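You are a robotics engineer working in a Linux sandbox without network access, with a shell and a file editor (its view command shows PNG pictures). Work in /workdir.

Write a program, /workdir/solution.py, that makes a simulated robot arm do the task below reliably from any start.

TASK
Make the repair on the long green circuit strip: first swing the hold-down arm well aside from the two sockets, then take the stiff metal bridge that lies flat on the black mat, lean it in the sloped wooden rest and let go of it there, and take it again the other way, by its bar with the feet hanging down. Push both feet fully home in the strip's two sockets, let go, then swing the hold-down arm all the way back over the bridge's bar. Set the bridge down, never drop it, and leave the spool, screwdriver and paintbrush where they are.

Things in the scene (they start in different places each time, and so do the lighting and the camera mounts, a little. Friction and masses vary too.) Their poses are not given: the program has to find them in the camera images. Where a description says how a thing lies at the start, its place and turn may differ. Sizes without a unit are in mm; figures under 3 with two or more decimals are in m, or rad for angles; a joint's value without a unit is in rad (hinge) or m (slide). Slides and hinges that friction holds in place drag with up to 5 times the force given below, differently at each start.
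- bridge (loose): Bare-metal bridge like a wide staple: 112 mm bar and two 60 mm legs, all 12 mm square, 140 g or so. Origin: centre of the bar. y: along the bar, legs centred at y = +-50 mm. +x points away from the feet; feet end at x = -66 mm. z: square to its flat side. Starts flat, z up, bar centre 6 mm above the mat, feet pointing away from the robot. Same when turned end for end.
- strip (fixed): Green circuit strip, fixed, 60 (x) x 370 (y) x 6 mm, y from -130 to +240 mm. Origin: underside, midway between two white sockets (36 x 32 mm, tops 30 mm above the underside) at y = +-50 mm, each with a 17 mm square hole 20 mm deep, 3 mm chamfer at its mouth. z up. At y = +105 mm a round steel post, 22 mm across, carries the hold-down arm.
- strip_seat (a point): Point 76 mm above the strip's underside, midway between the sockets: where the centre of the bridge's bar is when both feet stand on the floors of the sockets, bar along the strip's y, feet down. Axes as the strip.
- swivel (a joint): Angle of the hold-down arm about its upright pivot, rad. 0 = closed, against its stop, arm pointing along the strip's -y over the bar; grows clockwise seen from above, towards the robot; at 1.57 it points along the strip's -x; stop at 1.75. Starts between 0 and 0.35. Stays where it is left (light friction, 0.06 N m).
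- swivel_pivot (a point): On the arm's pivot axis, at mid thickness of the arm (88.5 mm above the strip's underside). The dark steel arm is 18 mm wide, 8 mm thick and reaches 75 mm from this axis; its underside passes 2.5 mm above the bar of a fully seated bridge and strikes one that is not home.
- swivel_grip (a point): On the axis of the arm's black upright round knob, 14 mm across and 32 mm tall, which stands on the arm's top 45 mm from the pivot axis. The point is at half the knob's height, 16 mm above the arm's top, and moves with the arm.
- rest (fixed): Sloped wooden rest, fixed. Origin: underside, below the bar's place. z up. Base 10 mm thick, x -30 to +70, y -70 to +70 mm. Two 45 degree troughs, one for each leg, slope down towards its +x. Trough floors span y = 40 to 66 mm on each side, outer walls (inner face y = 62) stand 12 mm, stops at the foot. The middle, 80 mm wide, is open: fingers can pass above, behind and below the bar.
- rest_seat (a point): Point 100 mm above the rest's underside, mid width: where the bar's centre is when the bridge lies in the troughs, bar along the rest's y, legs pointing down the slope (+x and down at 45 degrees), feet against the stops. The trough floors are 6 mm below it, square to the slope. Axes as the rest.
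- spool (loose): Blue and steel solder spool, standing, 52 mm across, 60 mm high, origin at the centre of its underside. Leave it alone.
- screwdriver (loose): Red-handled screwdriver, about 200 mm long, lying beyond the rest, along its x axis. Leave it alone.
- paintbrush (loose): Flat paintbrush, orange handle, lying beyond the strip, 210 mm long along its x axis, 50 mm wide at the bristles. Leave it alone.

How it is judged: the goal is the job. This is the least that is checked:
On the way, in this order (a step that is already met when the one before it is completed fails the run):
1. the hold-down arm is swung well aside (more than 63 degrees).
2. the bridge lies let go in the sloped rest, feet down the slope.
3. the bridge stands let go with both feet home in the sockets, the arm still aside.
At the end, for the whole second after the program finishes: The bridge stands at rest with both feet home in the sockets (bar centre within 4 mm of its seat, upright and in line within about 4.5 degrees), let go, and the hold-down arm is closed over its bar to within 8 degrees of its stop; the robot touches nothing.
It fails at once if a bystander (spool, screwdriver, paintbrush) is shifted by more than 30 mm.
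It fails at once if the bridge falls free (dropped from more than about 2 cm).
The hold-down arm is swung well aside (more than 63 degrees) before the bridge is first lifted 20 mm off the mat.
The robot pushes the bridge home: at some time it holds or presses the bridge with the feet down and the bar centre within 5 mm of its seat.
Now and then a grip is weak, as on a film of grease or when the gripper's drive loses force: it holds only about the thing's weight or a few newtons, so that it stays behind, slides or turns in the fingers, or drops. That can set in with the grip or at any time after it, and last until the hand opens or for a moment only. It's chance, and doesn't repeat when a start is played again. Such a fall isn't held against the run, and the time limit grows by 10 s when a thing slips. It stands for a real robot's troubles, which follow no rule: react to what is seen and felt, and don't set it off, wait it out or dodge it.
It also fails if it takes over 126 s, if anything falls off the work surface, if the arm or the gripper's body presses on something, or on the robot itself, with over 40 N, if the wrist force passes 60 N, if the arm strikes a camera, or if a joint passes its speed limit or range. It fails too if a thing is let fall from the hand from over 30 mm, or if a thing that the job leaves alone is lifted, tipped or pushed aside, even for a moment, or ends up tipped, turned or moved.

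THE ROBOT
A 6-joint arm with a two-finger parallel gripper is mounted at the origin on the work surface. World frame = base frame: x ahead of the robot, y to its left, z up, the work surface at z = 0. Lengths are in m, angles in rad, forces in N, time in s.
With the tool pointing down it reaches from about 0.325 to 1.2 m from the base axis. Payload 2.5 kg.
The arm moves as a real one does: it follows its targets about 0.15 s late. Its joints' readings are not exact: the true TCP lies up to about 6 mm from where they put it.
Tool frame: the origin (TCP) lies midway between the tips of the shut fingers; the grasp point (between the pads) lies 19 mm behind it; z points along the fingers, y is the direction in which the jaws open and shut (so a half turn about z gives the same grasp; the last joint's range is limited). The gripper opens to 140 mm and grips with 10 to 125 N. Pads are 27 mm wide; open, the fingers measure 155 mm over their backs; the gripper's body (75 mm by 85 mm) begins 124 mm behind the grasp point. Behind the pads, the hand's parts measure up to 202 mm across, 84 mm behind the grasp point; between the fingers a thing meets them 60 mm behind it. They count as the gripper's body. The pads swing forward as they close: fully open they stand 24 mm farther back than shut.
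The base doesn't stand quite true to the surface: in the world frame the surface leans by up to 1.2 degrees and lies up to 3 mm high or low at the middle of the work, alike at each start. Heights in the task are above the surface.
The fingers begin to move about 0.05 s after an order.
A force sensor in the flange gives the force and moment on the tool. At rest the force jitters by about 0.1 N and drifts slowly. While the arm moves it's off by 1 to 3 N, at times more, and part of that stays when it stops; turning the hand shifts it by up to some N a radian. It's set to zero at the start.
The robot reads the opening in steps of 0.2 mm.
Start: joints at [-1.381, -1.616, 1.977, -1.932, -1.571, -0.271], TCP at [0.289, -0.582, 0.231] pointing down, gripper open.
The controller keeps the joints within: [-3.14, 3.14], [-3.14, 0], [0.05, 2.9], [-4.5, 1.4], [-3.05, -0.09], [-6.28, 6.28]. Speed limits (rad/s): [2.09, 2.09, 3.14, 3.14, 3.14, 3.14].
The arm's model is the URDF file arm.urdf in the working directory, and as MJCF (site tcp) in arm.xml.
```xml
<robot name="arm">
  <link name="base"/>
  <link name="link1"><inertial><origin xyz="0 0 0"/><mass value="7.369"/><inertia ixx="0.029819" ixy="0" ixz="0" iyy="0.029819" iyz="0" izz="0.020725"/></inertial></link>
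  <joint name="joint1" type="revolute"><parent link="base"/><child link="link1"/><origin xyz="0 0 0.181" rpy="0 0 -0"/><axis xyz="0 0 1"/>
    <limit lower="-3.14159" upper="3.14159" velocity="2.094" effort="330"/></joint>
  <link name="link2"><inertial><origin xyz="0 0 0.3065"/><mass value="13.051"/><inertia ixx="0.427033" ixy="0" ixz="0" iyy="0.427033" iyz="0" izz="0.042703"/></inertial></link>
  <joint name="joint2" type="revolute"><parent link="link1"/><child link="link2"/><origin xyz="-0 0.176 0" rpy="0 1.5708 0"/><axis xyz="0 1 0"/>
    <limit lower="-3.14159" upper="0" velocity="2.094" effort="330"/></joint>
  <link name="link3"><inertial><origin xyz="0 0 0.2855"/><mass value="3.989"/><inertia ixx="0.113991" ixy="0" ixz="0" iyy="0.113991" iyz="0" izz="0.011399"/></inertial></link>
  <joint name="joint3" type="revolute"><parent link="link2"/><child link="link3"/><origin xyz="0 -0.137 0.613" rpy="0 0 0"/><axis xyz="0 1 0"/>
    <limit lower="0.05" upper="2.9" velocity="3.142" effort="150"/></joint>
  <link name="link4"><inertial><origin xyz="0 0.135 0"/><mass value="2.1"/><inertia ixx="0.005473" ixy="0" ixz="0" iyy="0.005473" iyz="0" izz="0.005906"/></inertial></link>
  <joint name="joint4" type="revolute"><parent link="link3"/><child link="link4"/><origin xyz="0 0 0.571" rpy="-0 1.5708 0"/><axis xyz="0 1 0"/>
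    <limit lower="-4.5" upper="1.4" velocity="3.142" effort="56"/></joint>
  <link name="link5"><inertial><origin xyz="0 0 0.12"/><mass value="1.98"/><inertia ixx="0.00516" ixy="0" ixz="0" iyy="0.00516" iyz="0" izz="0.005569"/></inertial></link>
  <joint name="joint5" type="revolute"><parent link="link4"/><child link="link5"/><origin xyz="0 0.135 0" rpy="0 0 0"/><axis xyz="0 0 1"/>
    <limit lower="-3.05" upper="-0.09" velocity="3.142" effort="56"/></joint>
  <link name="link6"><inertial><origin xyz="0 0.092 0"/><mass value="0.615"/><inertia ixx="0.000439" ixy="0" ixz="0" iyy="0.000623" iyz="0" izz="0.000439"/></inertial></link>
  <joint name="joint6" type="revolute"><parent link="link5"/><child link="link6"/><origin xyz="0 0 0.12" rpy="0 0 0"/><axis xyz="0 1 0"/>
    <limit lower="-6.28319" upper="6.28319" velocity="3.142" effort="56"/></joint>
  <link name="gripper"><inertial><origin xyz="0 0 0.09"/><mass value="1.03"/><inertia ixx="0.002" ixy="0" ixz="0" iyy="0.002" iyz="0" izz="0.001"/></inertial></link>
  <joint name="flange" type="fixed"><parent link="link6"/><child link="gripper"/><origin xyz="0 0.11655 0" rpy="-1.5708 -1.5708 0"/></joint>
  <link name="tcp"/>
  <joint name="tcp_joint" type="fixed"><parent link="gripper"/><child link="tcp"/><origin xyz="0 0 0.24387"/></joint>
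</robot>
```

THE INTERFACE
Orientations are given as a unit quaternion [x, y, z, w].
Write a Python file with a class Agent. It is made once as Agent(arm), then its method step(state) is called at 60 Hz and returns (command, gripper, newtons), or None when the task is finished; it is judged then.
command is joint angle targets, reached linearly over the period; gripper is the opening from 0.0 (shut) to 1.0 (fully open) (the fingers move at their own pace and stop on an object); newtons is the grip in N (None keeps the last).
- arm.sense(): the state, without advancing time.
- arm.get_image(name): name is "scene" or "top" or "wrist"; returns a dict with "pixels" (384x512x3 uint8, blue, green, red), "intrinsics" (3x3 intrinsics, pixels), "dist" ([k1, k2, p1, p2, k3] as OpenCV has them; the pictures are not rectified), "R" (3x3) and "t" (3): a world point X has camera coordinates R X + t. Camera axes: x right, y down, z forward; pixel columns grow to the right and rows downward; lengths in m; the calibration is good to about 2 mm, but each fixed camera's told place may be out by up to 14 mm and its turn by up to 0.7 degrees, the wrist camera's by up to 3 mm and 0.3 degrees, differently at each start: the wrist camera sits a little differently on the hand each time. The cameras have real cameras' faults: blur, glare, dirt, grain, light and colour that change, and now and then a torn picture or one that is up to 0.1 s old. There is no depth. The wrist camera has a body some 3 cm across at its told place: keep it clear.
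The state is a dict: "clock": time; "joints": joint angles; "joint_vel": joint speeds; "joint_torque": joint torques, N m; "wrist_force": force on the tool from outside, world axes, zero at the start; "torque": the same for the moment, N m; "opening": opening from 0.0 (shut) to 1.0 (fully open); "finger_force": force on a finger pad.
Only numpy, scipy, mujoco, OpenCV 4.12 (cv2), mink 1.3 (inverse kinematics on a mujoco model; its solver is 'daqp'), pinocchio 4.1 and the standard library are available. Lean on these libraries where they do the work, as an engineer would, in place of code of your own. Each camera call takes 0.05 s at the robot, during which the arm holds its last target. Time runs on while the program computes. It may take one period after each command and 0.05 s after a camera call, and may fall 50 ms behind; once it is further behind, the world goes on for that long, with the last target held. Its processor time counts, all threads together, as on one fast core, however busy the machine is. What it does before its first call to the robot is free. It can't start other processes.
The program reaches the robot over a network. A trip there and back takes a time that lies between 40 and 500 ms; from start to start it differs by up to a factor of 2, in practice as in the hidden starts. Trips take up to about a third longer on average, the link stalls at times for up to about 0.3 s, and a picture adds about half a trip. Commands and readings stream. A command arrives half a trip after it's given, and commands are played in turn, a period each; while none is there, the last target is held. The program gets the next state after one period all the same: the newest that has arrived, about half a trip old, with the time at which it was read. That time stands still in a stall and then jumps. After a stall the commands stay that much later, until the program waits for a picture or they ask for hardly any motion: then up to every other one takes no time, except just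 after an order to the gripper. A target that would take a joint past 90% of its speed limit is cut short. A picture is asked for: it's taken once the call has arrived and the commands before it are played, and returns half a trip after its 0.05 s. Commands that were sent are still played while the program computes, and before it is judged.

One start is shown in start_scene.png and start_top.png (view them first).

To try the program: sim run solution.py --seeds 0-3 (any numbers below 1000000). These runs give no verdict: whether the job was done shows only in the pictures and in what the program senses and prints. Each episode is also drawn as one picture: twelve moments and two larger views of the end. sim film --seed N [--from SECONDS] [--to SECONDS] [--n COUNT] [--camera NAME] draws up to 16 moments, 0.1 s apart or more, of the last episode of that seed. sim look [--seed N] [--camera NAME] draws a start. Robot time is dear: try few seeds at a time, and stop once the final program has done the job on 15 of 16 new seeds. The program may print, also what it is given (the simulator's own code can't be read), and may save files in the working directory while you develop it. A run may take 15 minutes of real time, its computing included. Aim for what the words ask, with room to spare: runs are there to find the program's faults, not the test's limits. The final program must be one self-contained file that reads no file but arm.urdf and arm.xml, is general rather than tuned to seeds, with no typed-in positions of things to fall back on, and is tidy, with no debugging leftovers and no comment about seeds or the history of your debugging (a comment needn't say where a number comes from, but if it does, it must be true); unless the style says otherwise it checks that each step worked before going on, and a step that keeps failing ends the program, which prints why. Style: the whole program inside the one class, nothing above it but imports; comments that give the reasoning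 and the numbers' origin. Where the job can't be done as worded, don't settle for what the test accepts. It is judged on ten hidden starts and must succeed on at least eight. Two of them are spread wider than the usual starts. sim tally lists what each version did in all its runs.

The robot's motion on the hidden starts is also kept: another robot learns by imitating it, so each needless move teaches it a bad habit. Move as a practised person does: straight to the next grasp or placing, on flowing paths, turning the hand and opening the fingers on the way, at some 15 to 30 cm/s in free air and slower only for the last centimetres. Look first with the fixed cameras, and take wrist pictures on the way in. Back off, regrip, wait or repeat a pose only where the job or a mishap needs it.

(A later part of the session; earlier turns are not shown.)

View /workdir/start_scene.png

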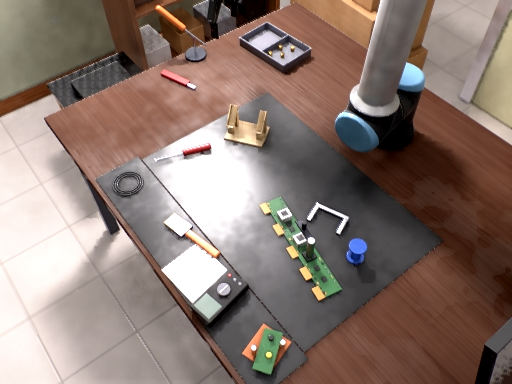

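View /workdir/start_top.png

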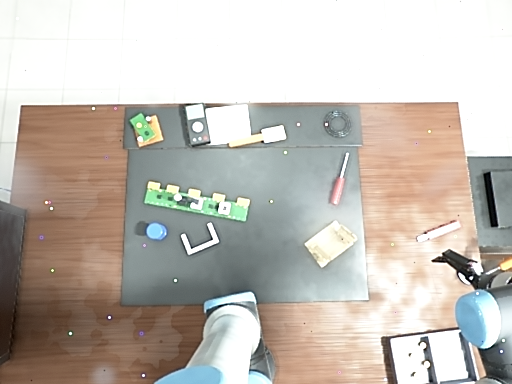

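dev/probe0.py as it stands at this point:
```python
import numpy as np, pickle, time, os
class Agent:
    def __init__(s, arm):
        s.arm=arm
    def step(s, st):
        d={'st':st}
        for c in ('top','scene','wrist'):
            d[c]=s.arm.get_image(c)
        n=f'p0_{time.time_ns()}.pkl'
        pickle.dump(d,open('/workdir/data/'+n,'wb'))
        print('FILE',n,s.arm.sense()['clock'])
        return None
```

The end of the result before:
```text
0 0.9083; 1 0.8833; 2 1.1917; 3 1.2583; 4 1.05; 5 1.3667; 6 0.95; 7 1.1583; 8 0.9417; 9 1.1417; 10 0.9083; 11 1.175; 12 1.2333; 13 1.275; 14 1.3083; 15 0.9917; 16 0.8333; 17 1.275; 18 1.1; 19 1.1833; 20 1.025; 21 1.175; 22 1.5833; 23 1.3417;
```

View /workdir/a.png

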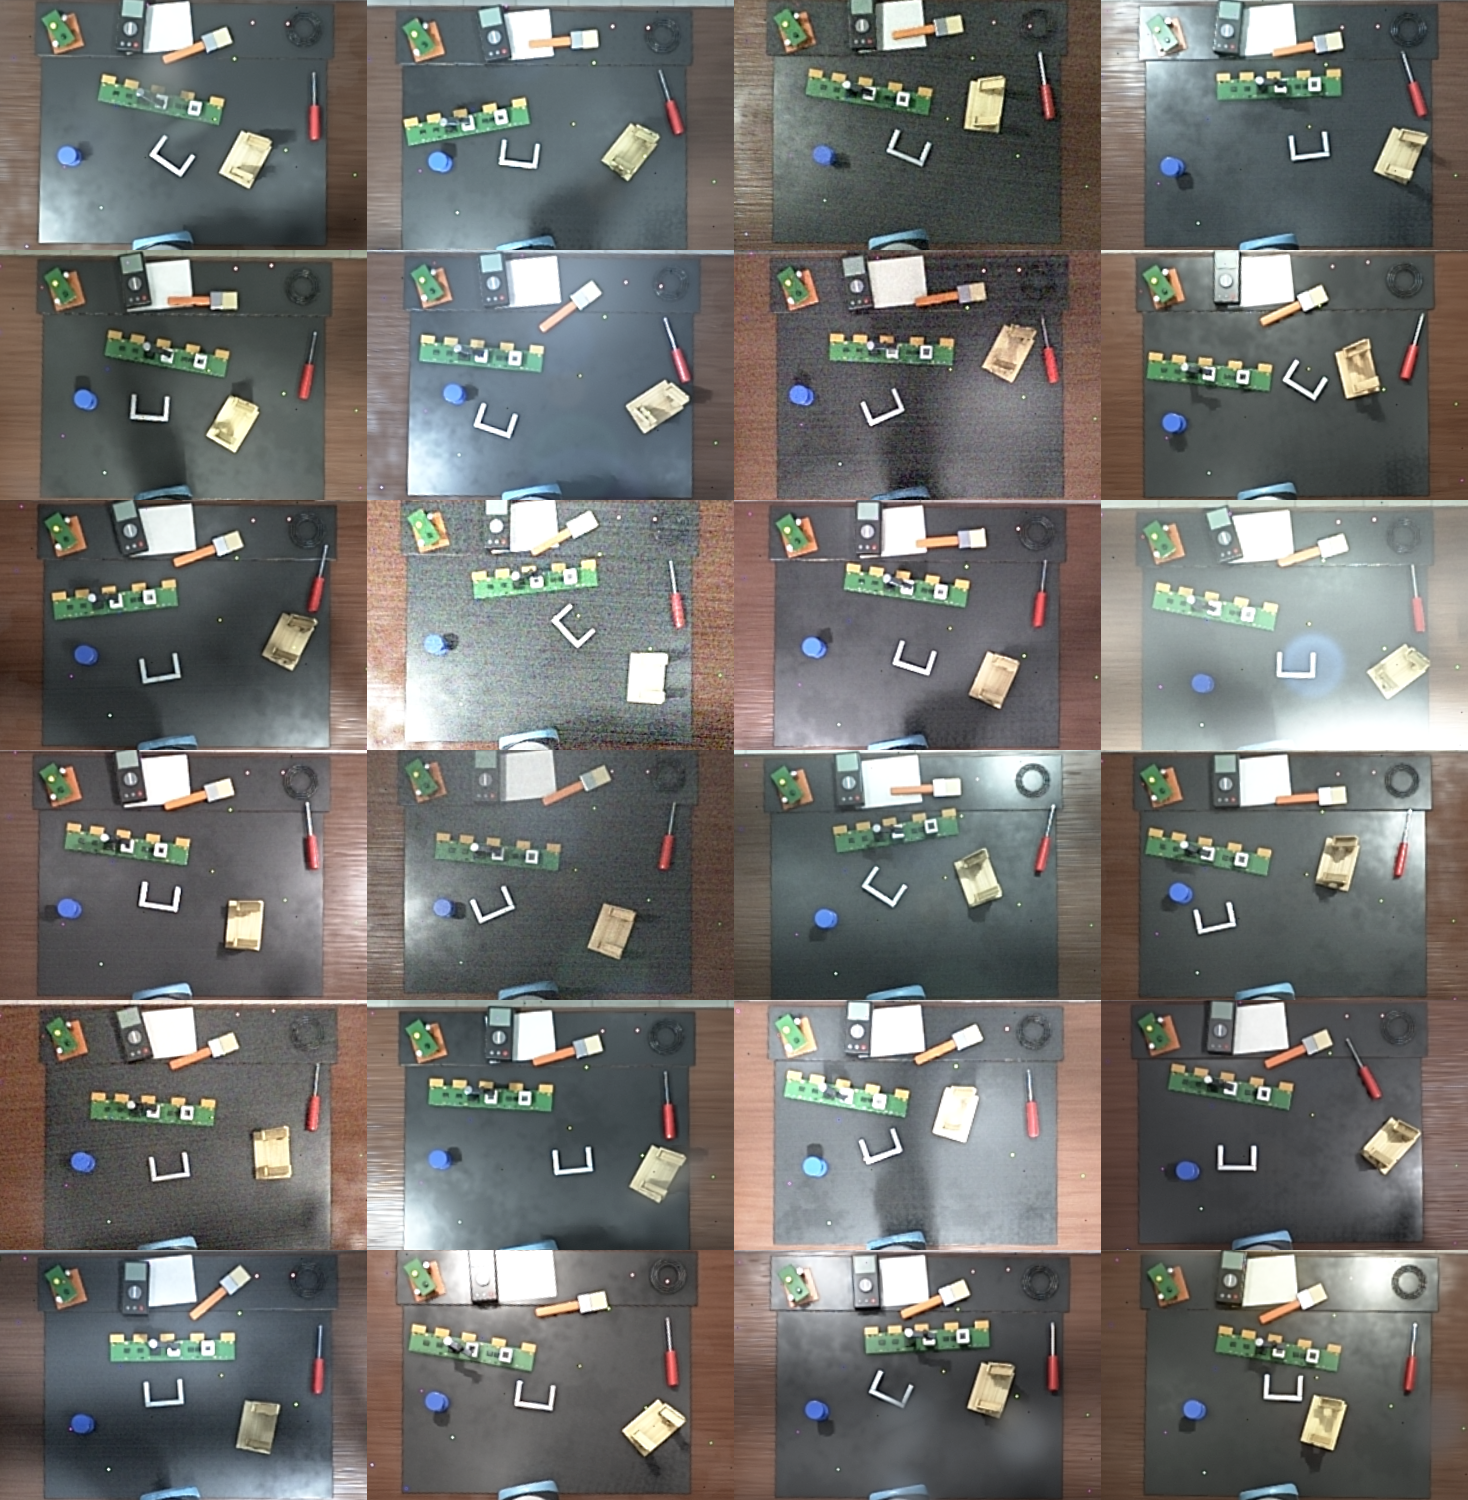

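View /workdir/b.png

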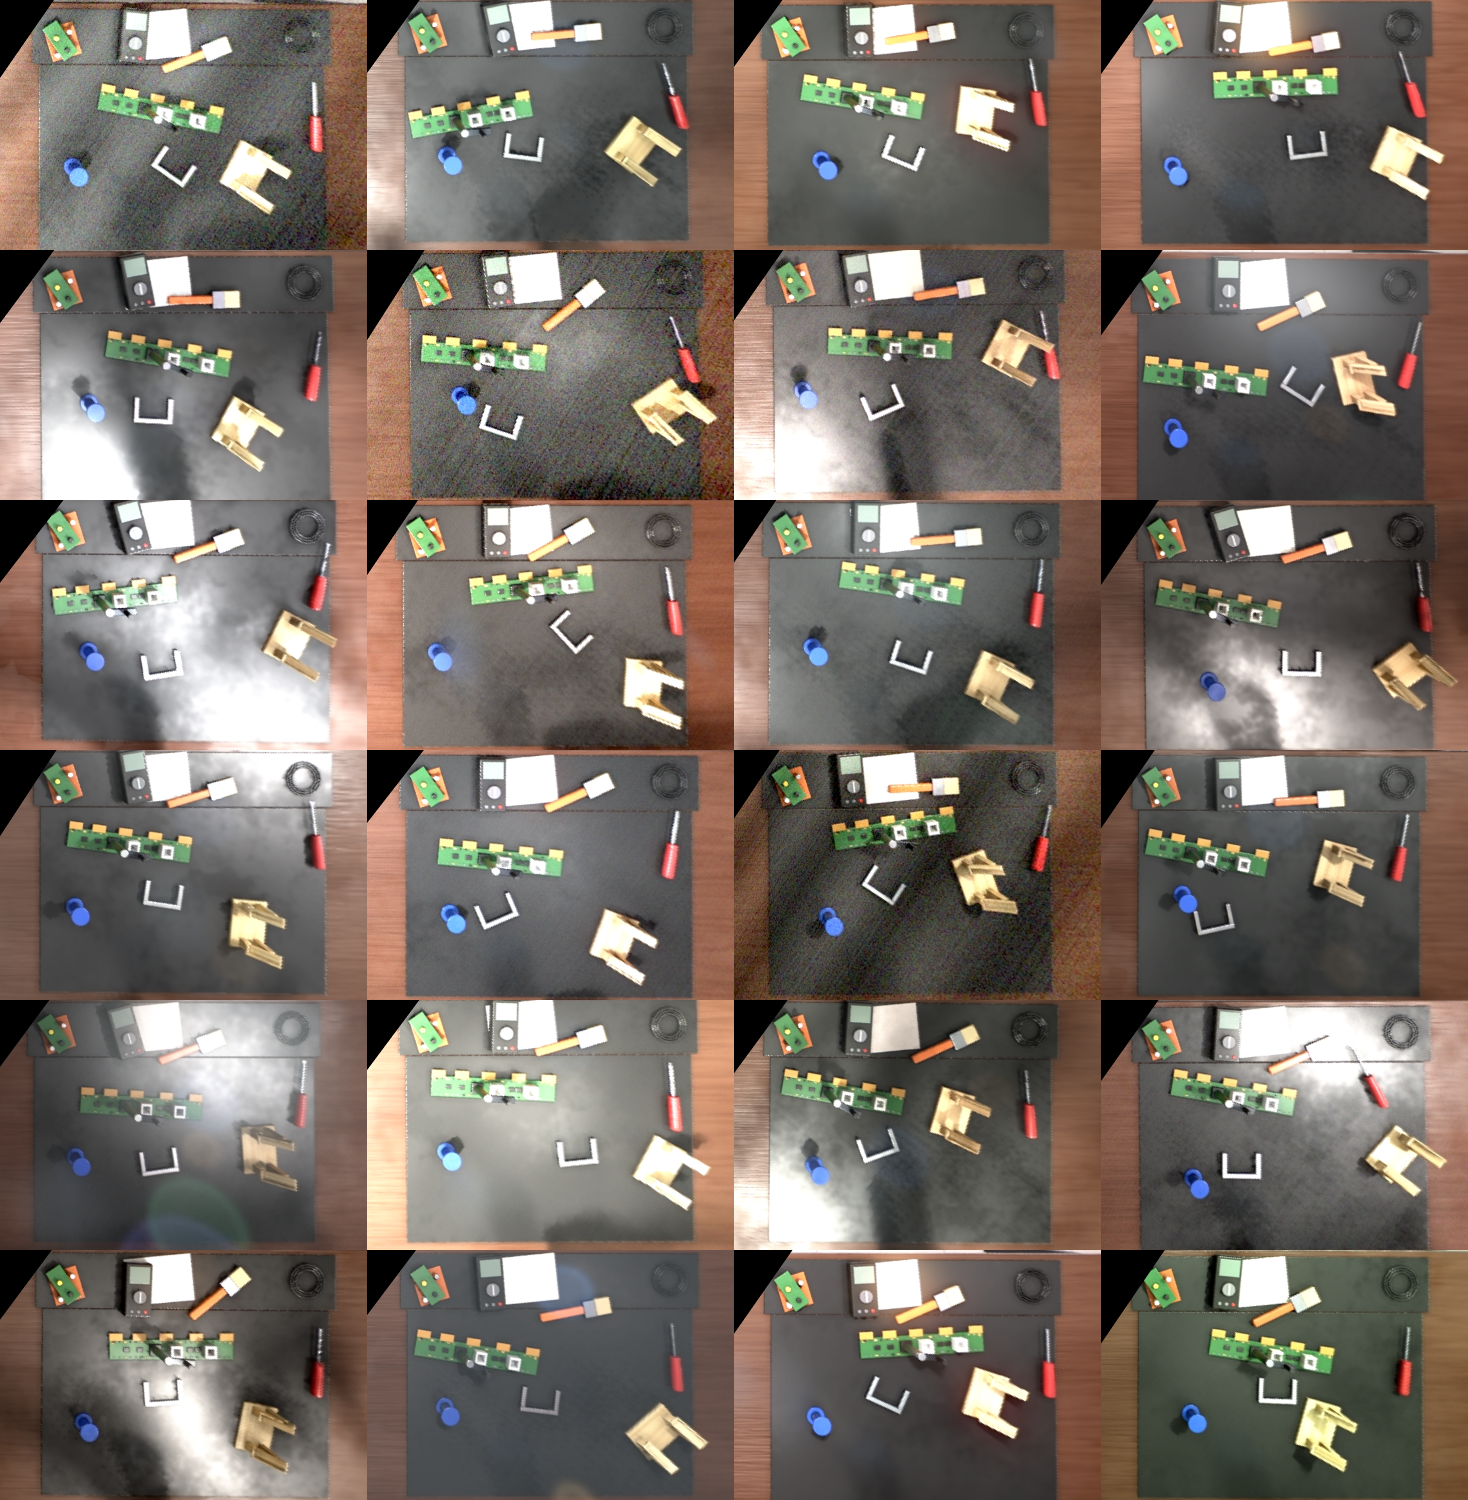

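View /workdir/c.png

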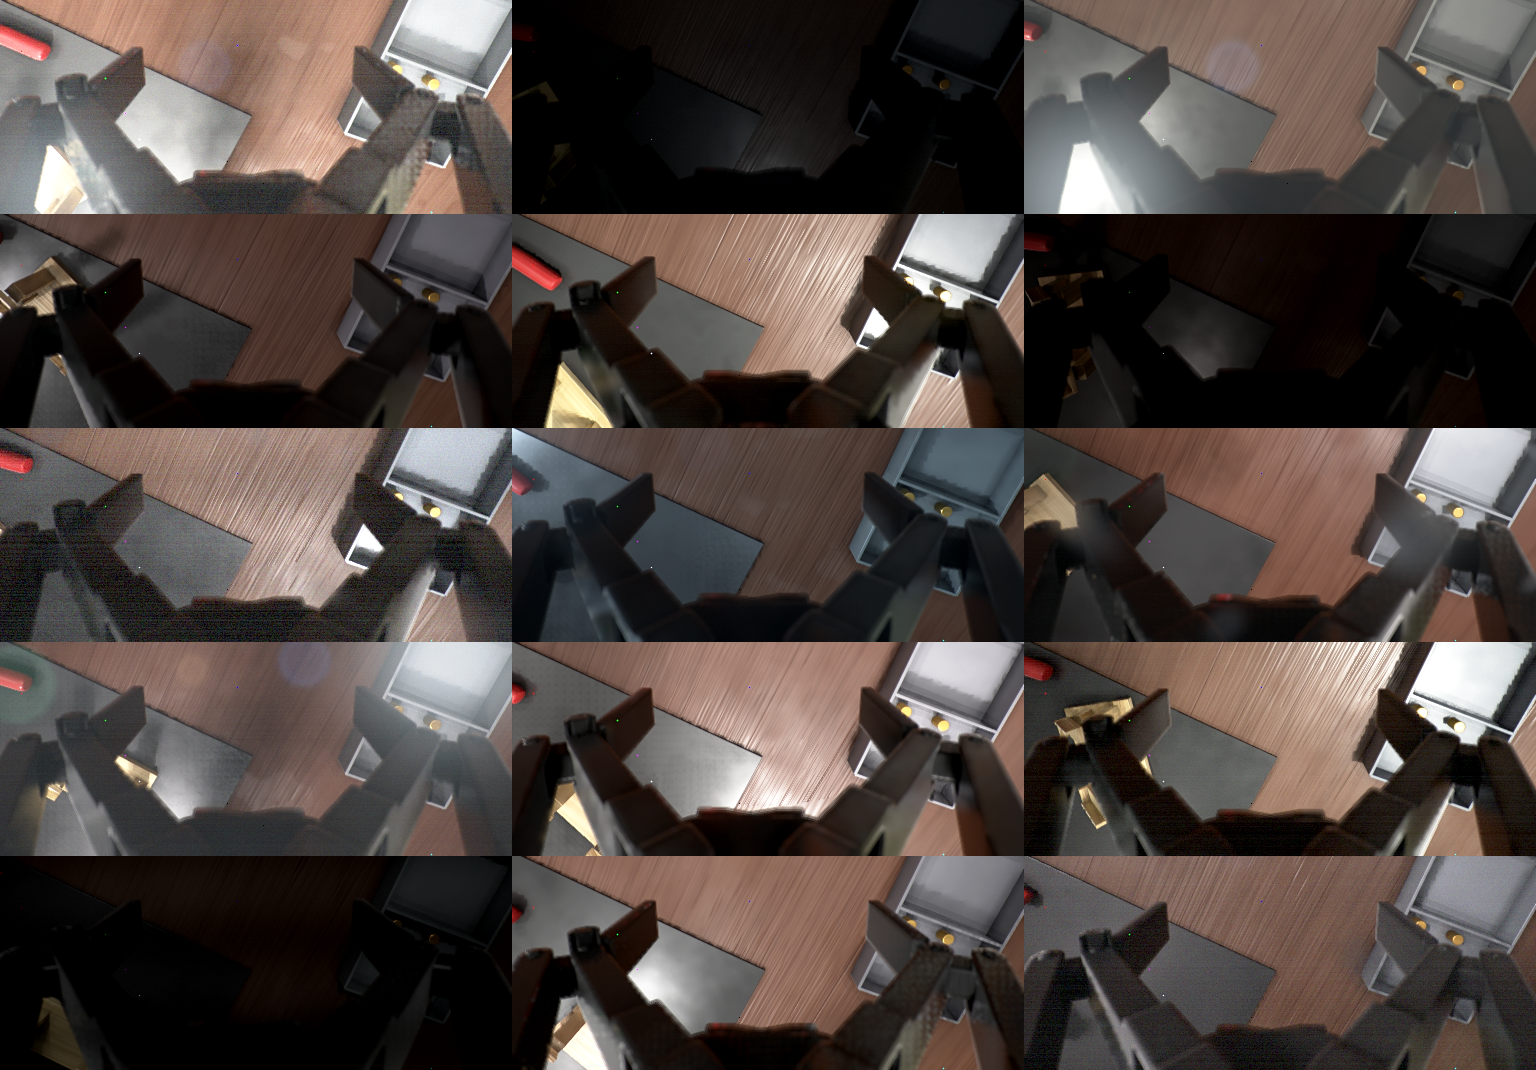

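```bash
cd /workdir; cat > dev/probe1.py <<'E'
import numpy as np, pickle, time, cv2, mujoco, mink
from scipy.spatial.transform import Rotation as Rot
def ortho(im,z=0.006,res=0.003):
    xs=np.arange(0.80,0.25,-res); ys=np.arange(0.50,-0.45,-res)
    X,Y=np.meshgrid(xs,ys,indexing='ij')
    P=np.stack([X,Y,np.full_like(X,z)],-1).reshape(-1,3)
    uv,_=cv2.projectPoints(P,cv2.Rodrigues(im['R'])[0],im['t'],im['intrinsics'],im['dist'])
    return cv2.remap(im['pixels'],uv.reshape(X.shape+(2,)).astype(np.float32),None,cv2.INTER_LINEAR),X,Y
def down(yaw,tilt=0):
    return (Rot.from_euler('z',yaw)*Rot.from_euler('x',np.pi+tilt)).as_matrix()
class Agent:
    def __init__(s, arm):
        s.arm=arm; s.m=mujoco.MjModel.from_xml_path('arm.xml'); s.c=mink.Configuration(s.m)
        s.task=mink.FrameTask('tcp','site',1,1); s.g=s.run(); s.log=[]; s.pics=[]; s.o=1.; s.N=20
    def step(s,st):
        s.st=st
        r=next(s.g,None)
        if r is not None: s.log.append((st,r))
        return r
    def move(s,p,R,T,o=None):
        p0,R0=s.p,s.R; rv=Rot.from_matrix(R@R0.T).as_rotvec(); n=int(T*60)
        if o is not None: s.o=o
        for i in range(1,n+1):
            u=i/n; u=u**3*(10-15*u+6*u*u)
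            s.p=p0+(np.array(p)-p0)*u; s.R=Rot.from_rotvec(rv*u).as_matrix()@R0
            s.task.set_target(mink.SE3.from_rotation_and_translation(mink.SO3.from_matrix(s.R),s.p))
            for _ in range(2): s.c.integrate_inplace(mink.solve_ik(s.c,[s.task],1.,'daqp',1e-9),1.)
            yield s.c.q.copy(),s.o,s.N
    def snap(s,n=1):
        for _ in range(10): yield s.c.q.copy(),s.o,s.N
        for _ in range(n):
            im=s.arm.get_image('wrist'); im['st']=s.arm.sense(); im['q']=s.c.q.copy(); s.pics.append(im)
    def run(s):
        s.c.update(s.st['joints']); T=s.c.get_transform_frame_to_world('tcp','site'); s.p=T.translation(); s.R=T.rotation().as_matrix()
        top=s.arm.get_image('top'); yield from s.snap(2)
        o,X,Y=ortho(top); o=cv2.GaussianBlur(o,(0,0),1).astype(float); B,G,R=o.transpose(2,0,1)
        def big(m):
            m=cv2.morphologyEx(m.astype(np.uint8),cv2.MORPH_CLOSE,np.ones((7,7)))
            n,l,st,_=cv2.connectedComponentsWithStats(m); k=1+np.argmax(st[1:,4]); return np.c_[X[l==k],Y[l==k]]
        P=big(G-np.maximum(R,B)>18); sc=P.mean(0); ax=np.linalg.svd(P-sc,full_matrices=False)[2][0]; ax*=np.sign(ax[1]); psi=np.arctan2(ax[1],ax[0])-np.pi/2
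        P=big((G-B>20)&(R>=G-10)&(R-G<35)&(Y<0.0)&(Y>-.4)); rc=P.mean(0); a=np.linalg.svd(P-rc,full_matrices=False)[2][0]; a*=np.sign(a[0]); rho=np.arctan2(a[1],a[0])+np.pi/2
        print(sc,psi,rc,rho)
        ex=np.array([np.cos(rho),np.sin(rho),0]); seat=np.r_[rc,0.1]-0.015*ex
        for tilt,dd in ((-np.pi/4,0.08),(0,0.08),(np.pi/4,0.08)):
            Rr=down(rho-np.pi/2,tilt); yield from s.move(seat-dd*Rr[:,2],Rr,2.0,0.4); yield from s.snap()
        yield from s.move(seat+[0,0,0.08],down(rho-np.pi),1.8,1.); yield from s.snap()
        k=np.r_[sc,0.2]
        yield from s.move(k,down(psi-np.pi/2),2,0.4); yield from s.snap(2)
        yield from s.move(k-[0,0,0.05],down(psi-np.pi/2),1,0.085); yield from s.snap()
        yield from s.move(k-[0.08,0,0.04],down(psi-np.pi),1.5,1.); yield from s.snap()
        n=f'p1_{time.time_ns()}.pkl'; pickle.dump(dict(top=top,pics=s.pics,log=s.log),open('/workdir/data/'+n,'wb')); print('FILE',n)
E
cat > dev/run.sh <<'E'
#!/bin/bash
# usage: run.sh program seeds prefix
cd /workdir; sim run $1 --seeds $2 > last.txt; python - $3 <<'P'
import re,os,sys
t=open('/workdir/last.txt').read()
for blk in re.split(r'(?m)^(?=seed \d+:)',t):
    m=re.match(r'seed (\d+):',blk); f=re.search(r'FILE (\S+)',blk)
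    if m and f: os.rename('/workdir/data/'+f[1],f'/workdir/data/{sys.argv[1]}_{int(m[1]):03d}.pkl')
P
cat last.txt; cat last.txt >> all_runs.txt
E
chmod +x dev/run.sh; dev/run.sh dev/probe1.py 1 p1;  dev/run.sh dev/probe1.py 4 p1; python - <<'E'
import pickle,cv2,numpy as np
for s,n in ((1,'a'),(4,'b')):
    D=pickle.load(open(f'/workdir/data/p1_{s:03d}.pkl','rb')); L=[p['pixels'] for p in D['pics']][1:]
    cv2.imwrite(f'/workdir/{n}.png',np.vstack([np.hstack(L[i:i+3]) for i in (0,3,6)]))
E
```

View /workdir/a.png

View /workdir/b.png

```text
seed 1: ran (18.69 s)
  peaks (forces smoothed over 0.04 s; joint_speed as a share of its limit): {'wrist_N': 1.48, 'joint_speed': 0.78}
  printed:
    [0.57154273 0.25570005] 0.17468255011161116 [ 0.49978053 -0.2411115 ] 0.8300650528101552
    FILE p1_1799213109067100284.pkl
seed 1 drawn, picture: /workdir/pics/film_27_1.png
1 run
seed 4: ran (19.19 s)
  peaks (forces smoothed over 0.04 s; joint_speed as a share of its limit): {'wrist_N': 1.53, 'joint_speed': 0.82}
  printed:
    [0.62534857 0.05346114] -0.18089464975908132 [ 0.43167358 -0.15232642] 1.008457911645883
    FILE p1_1799213122445639476.pkl
seed 4 drawn, picture: /workdir/pics/film_28_4.png
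1 run
```

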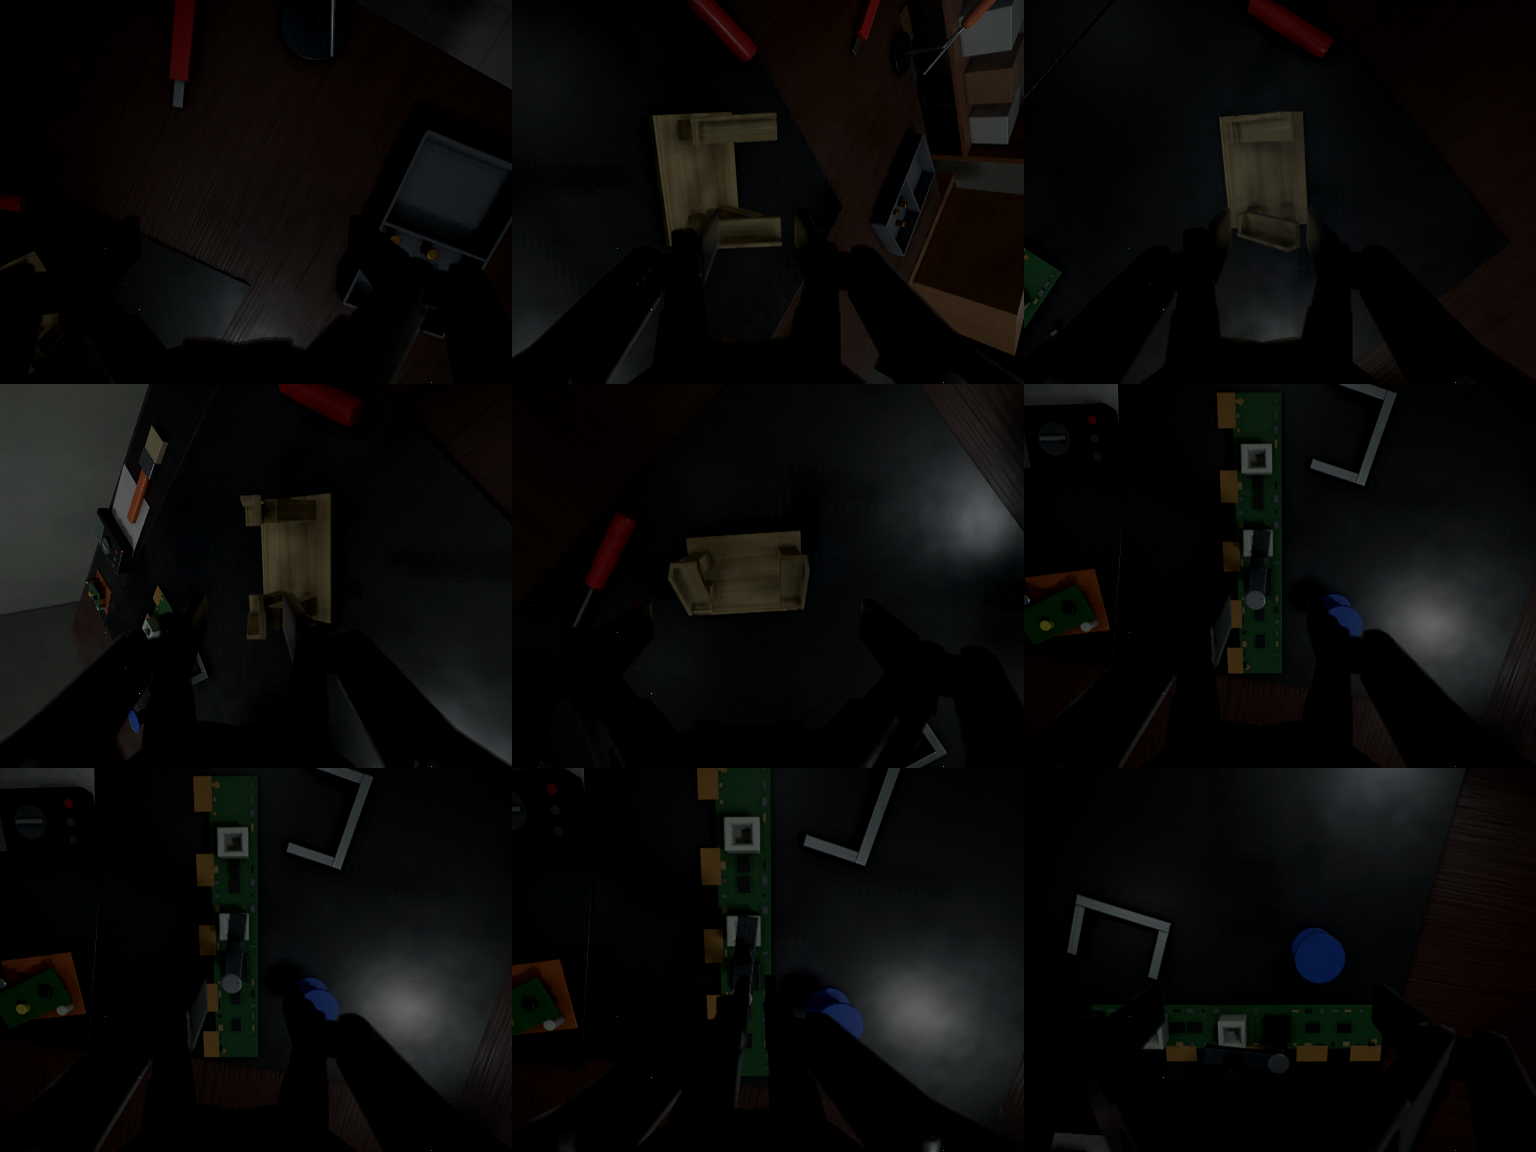

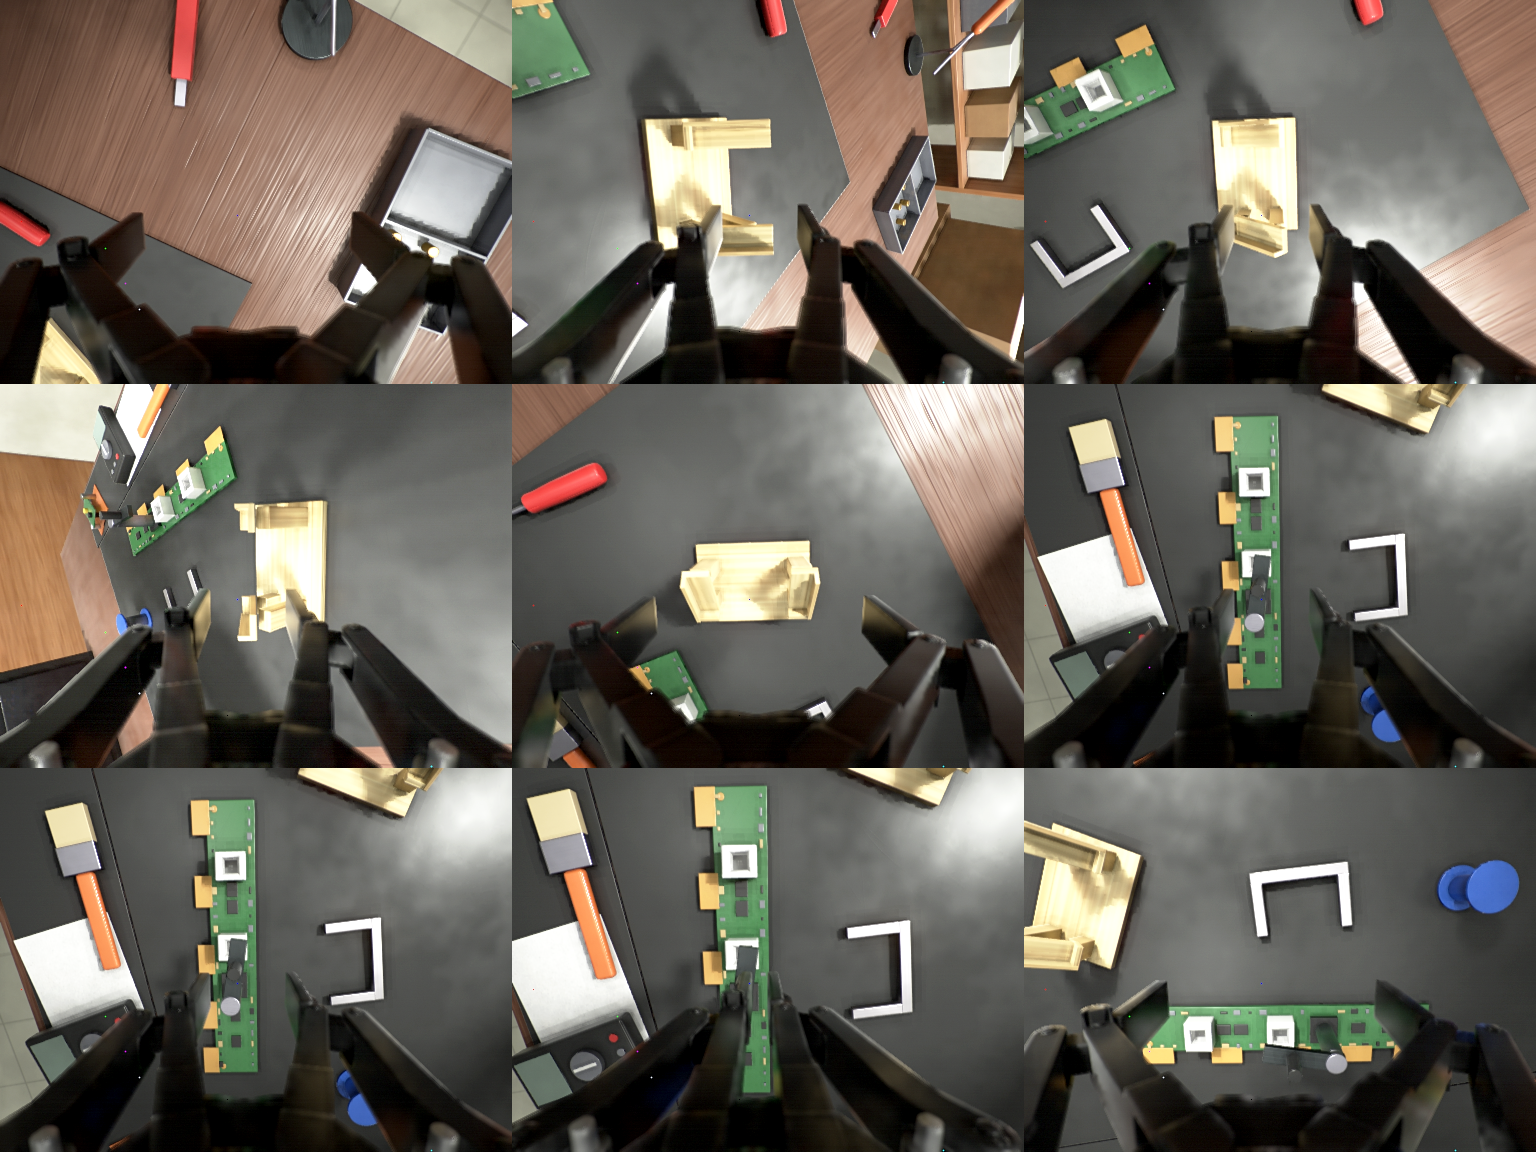

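```bash
cd /workdir; python - <<'E'
import pickle,cv2,numpy as np
rows=[];rows2=[]
for s in (1,4):
    D=pickle.load(open(f'/workdir/data/p1_{s:03d}.pkl','rb')); L=[p['pixels'] for p in D['pics']][1:]
    if s==1: L=[np.clip((l/110.)**0.6*255,0,255).astype(np.uint8) for l in L]
    z=lambda l,x,y,w=170,h=170,f=3:cv2.resize(l[y:y+h,x:x+w],None,fx=f,fy=f,interpolation=cv2.INTER_CUBIC)
    rows.append(np.hstack([z(L[1],120,100),z(L[2],160,100),z(L[3],200,100),z(L[4],150,110)]))
    rows2.append(np.hstack([z(L[5],150,10,170,300),z(L[7],150,10,170,300)])); 
cv2.imwrite('a.png',np.vstack(rows)); cv2.imwrite('b.png',np.hstack(rows2))
E
```

View /workdir/a.png

View /workdir/b.png

View /workdir/pics/film_28_4.png

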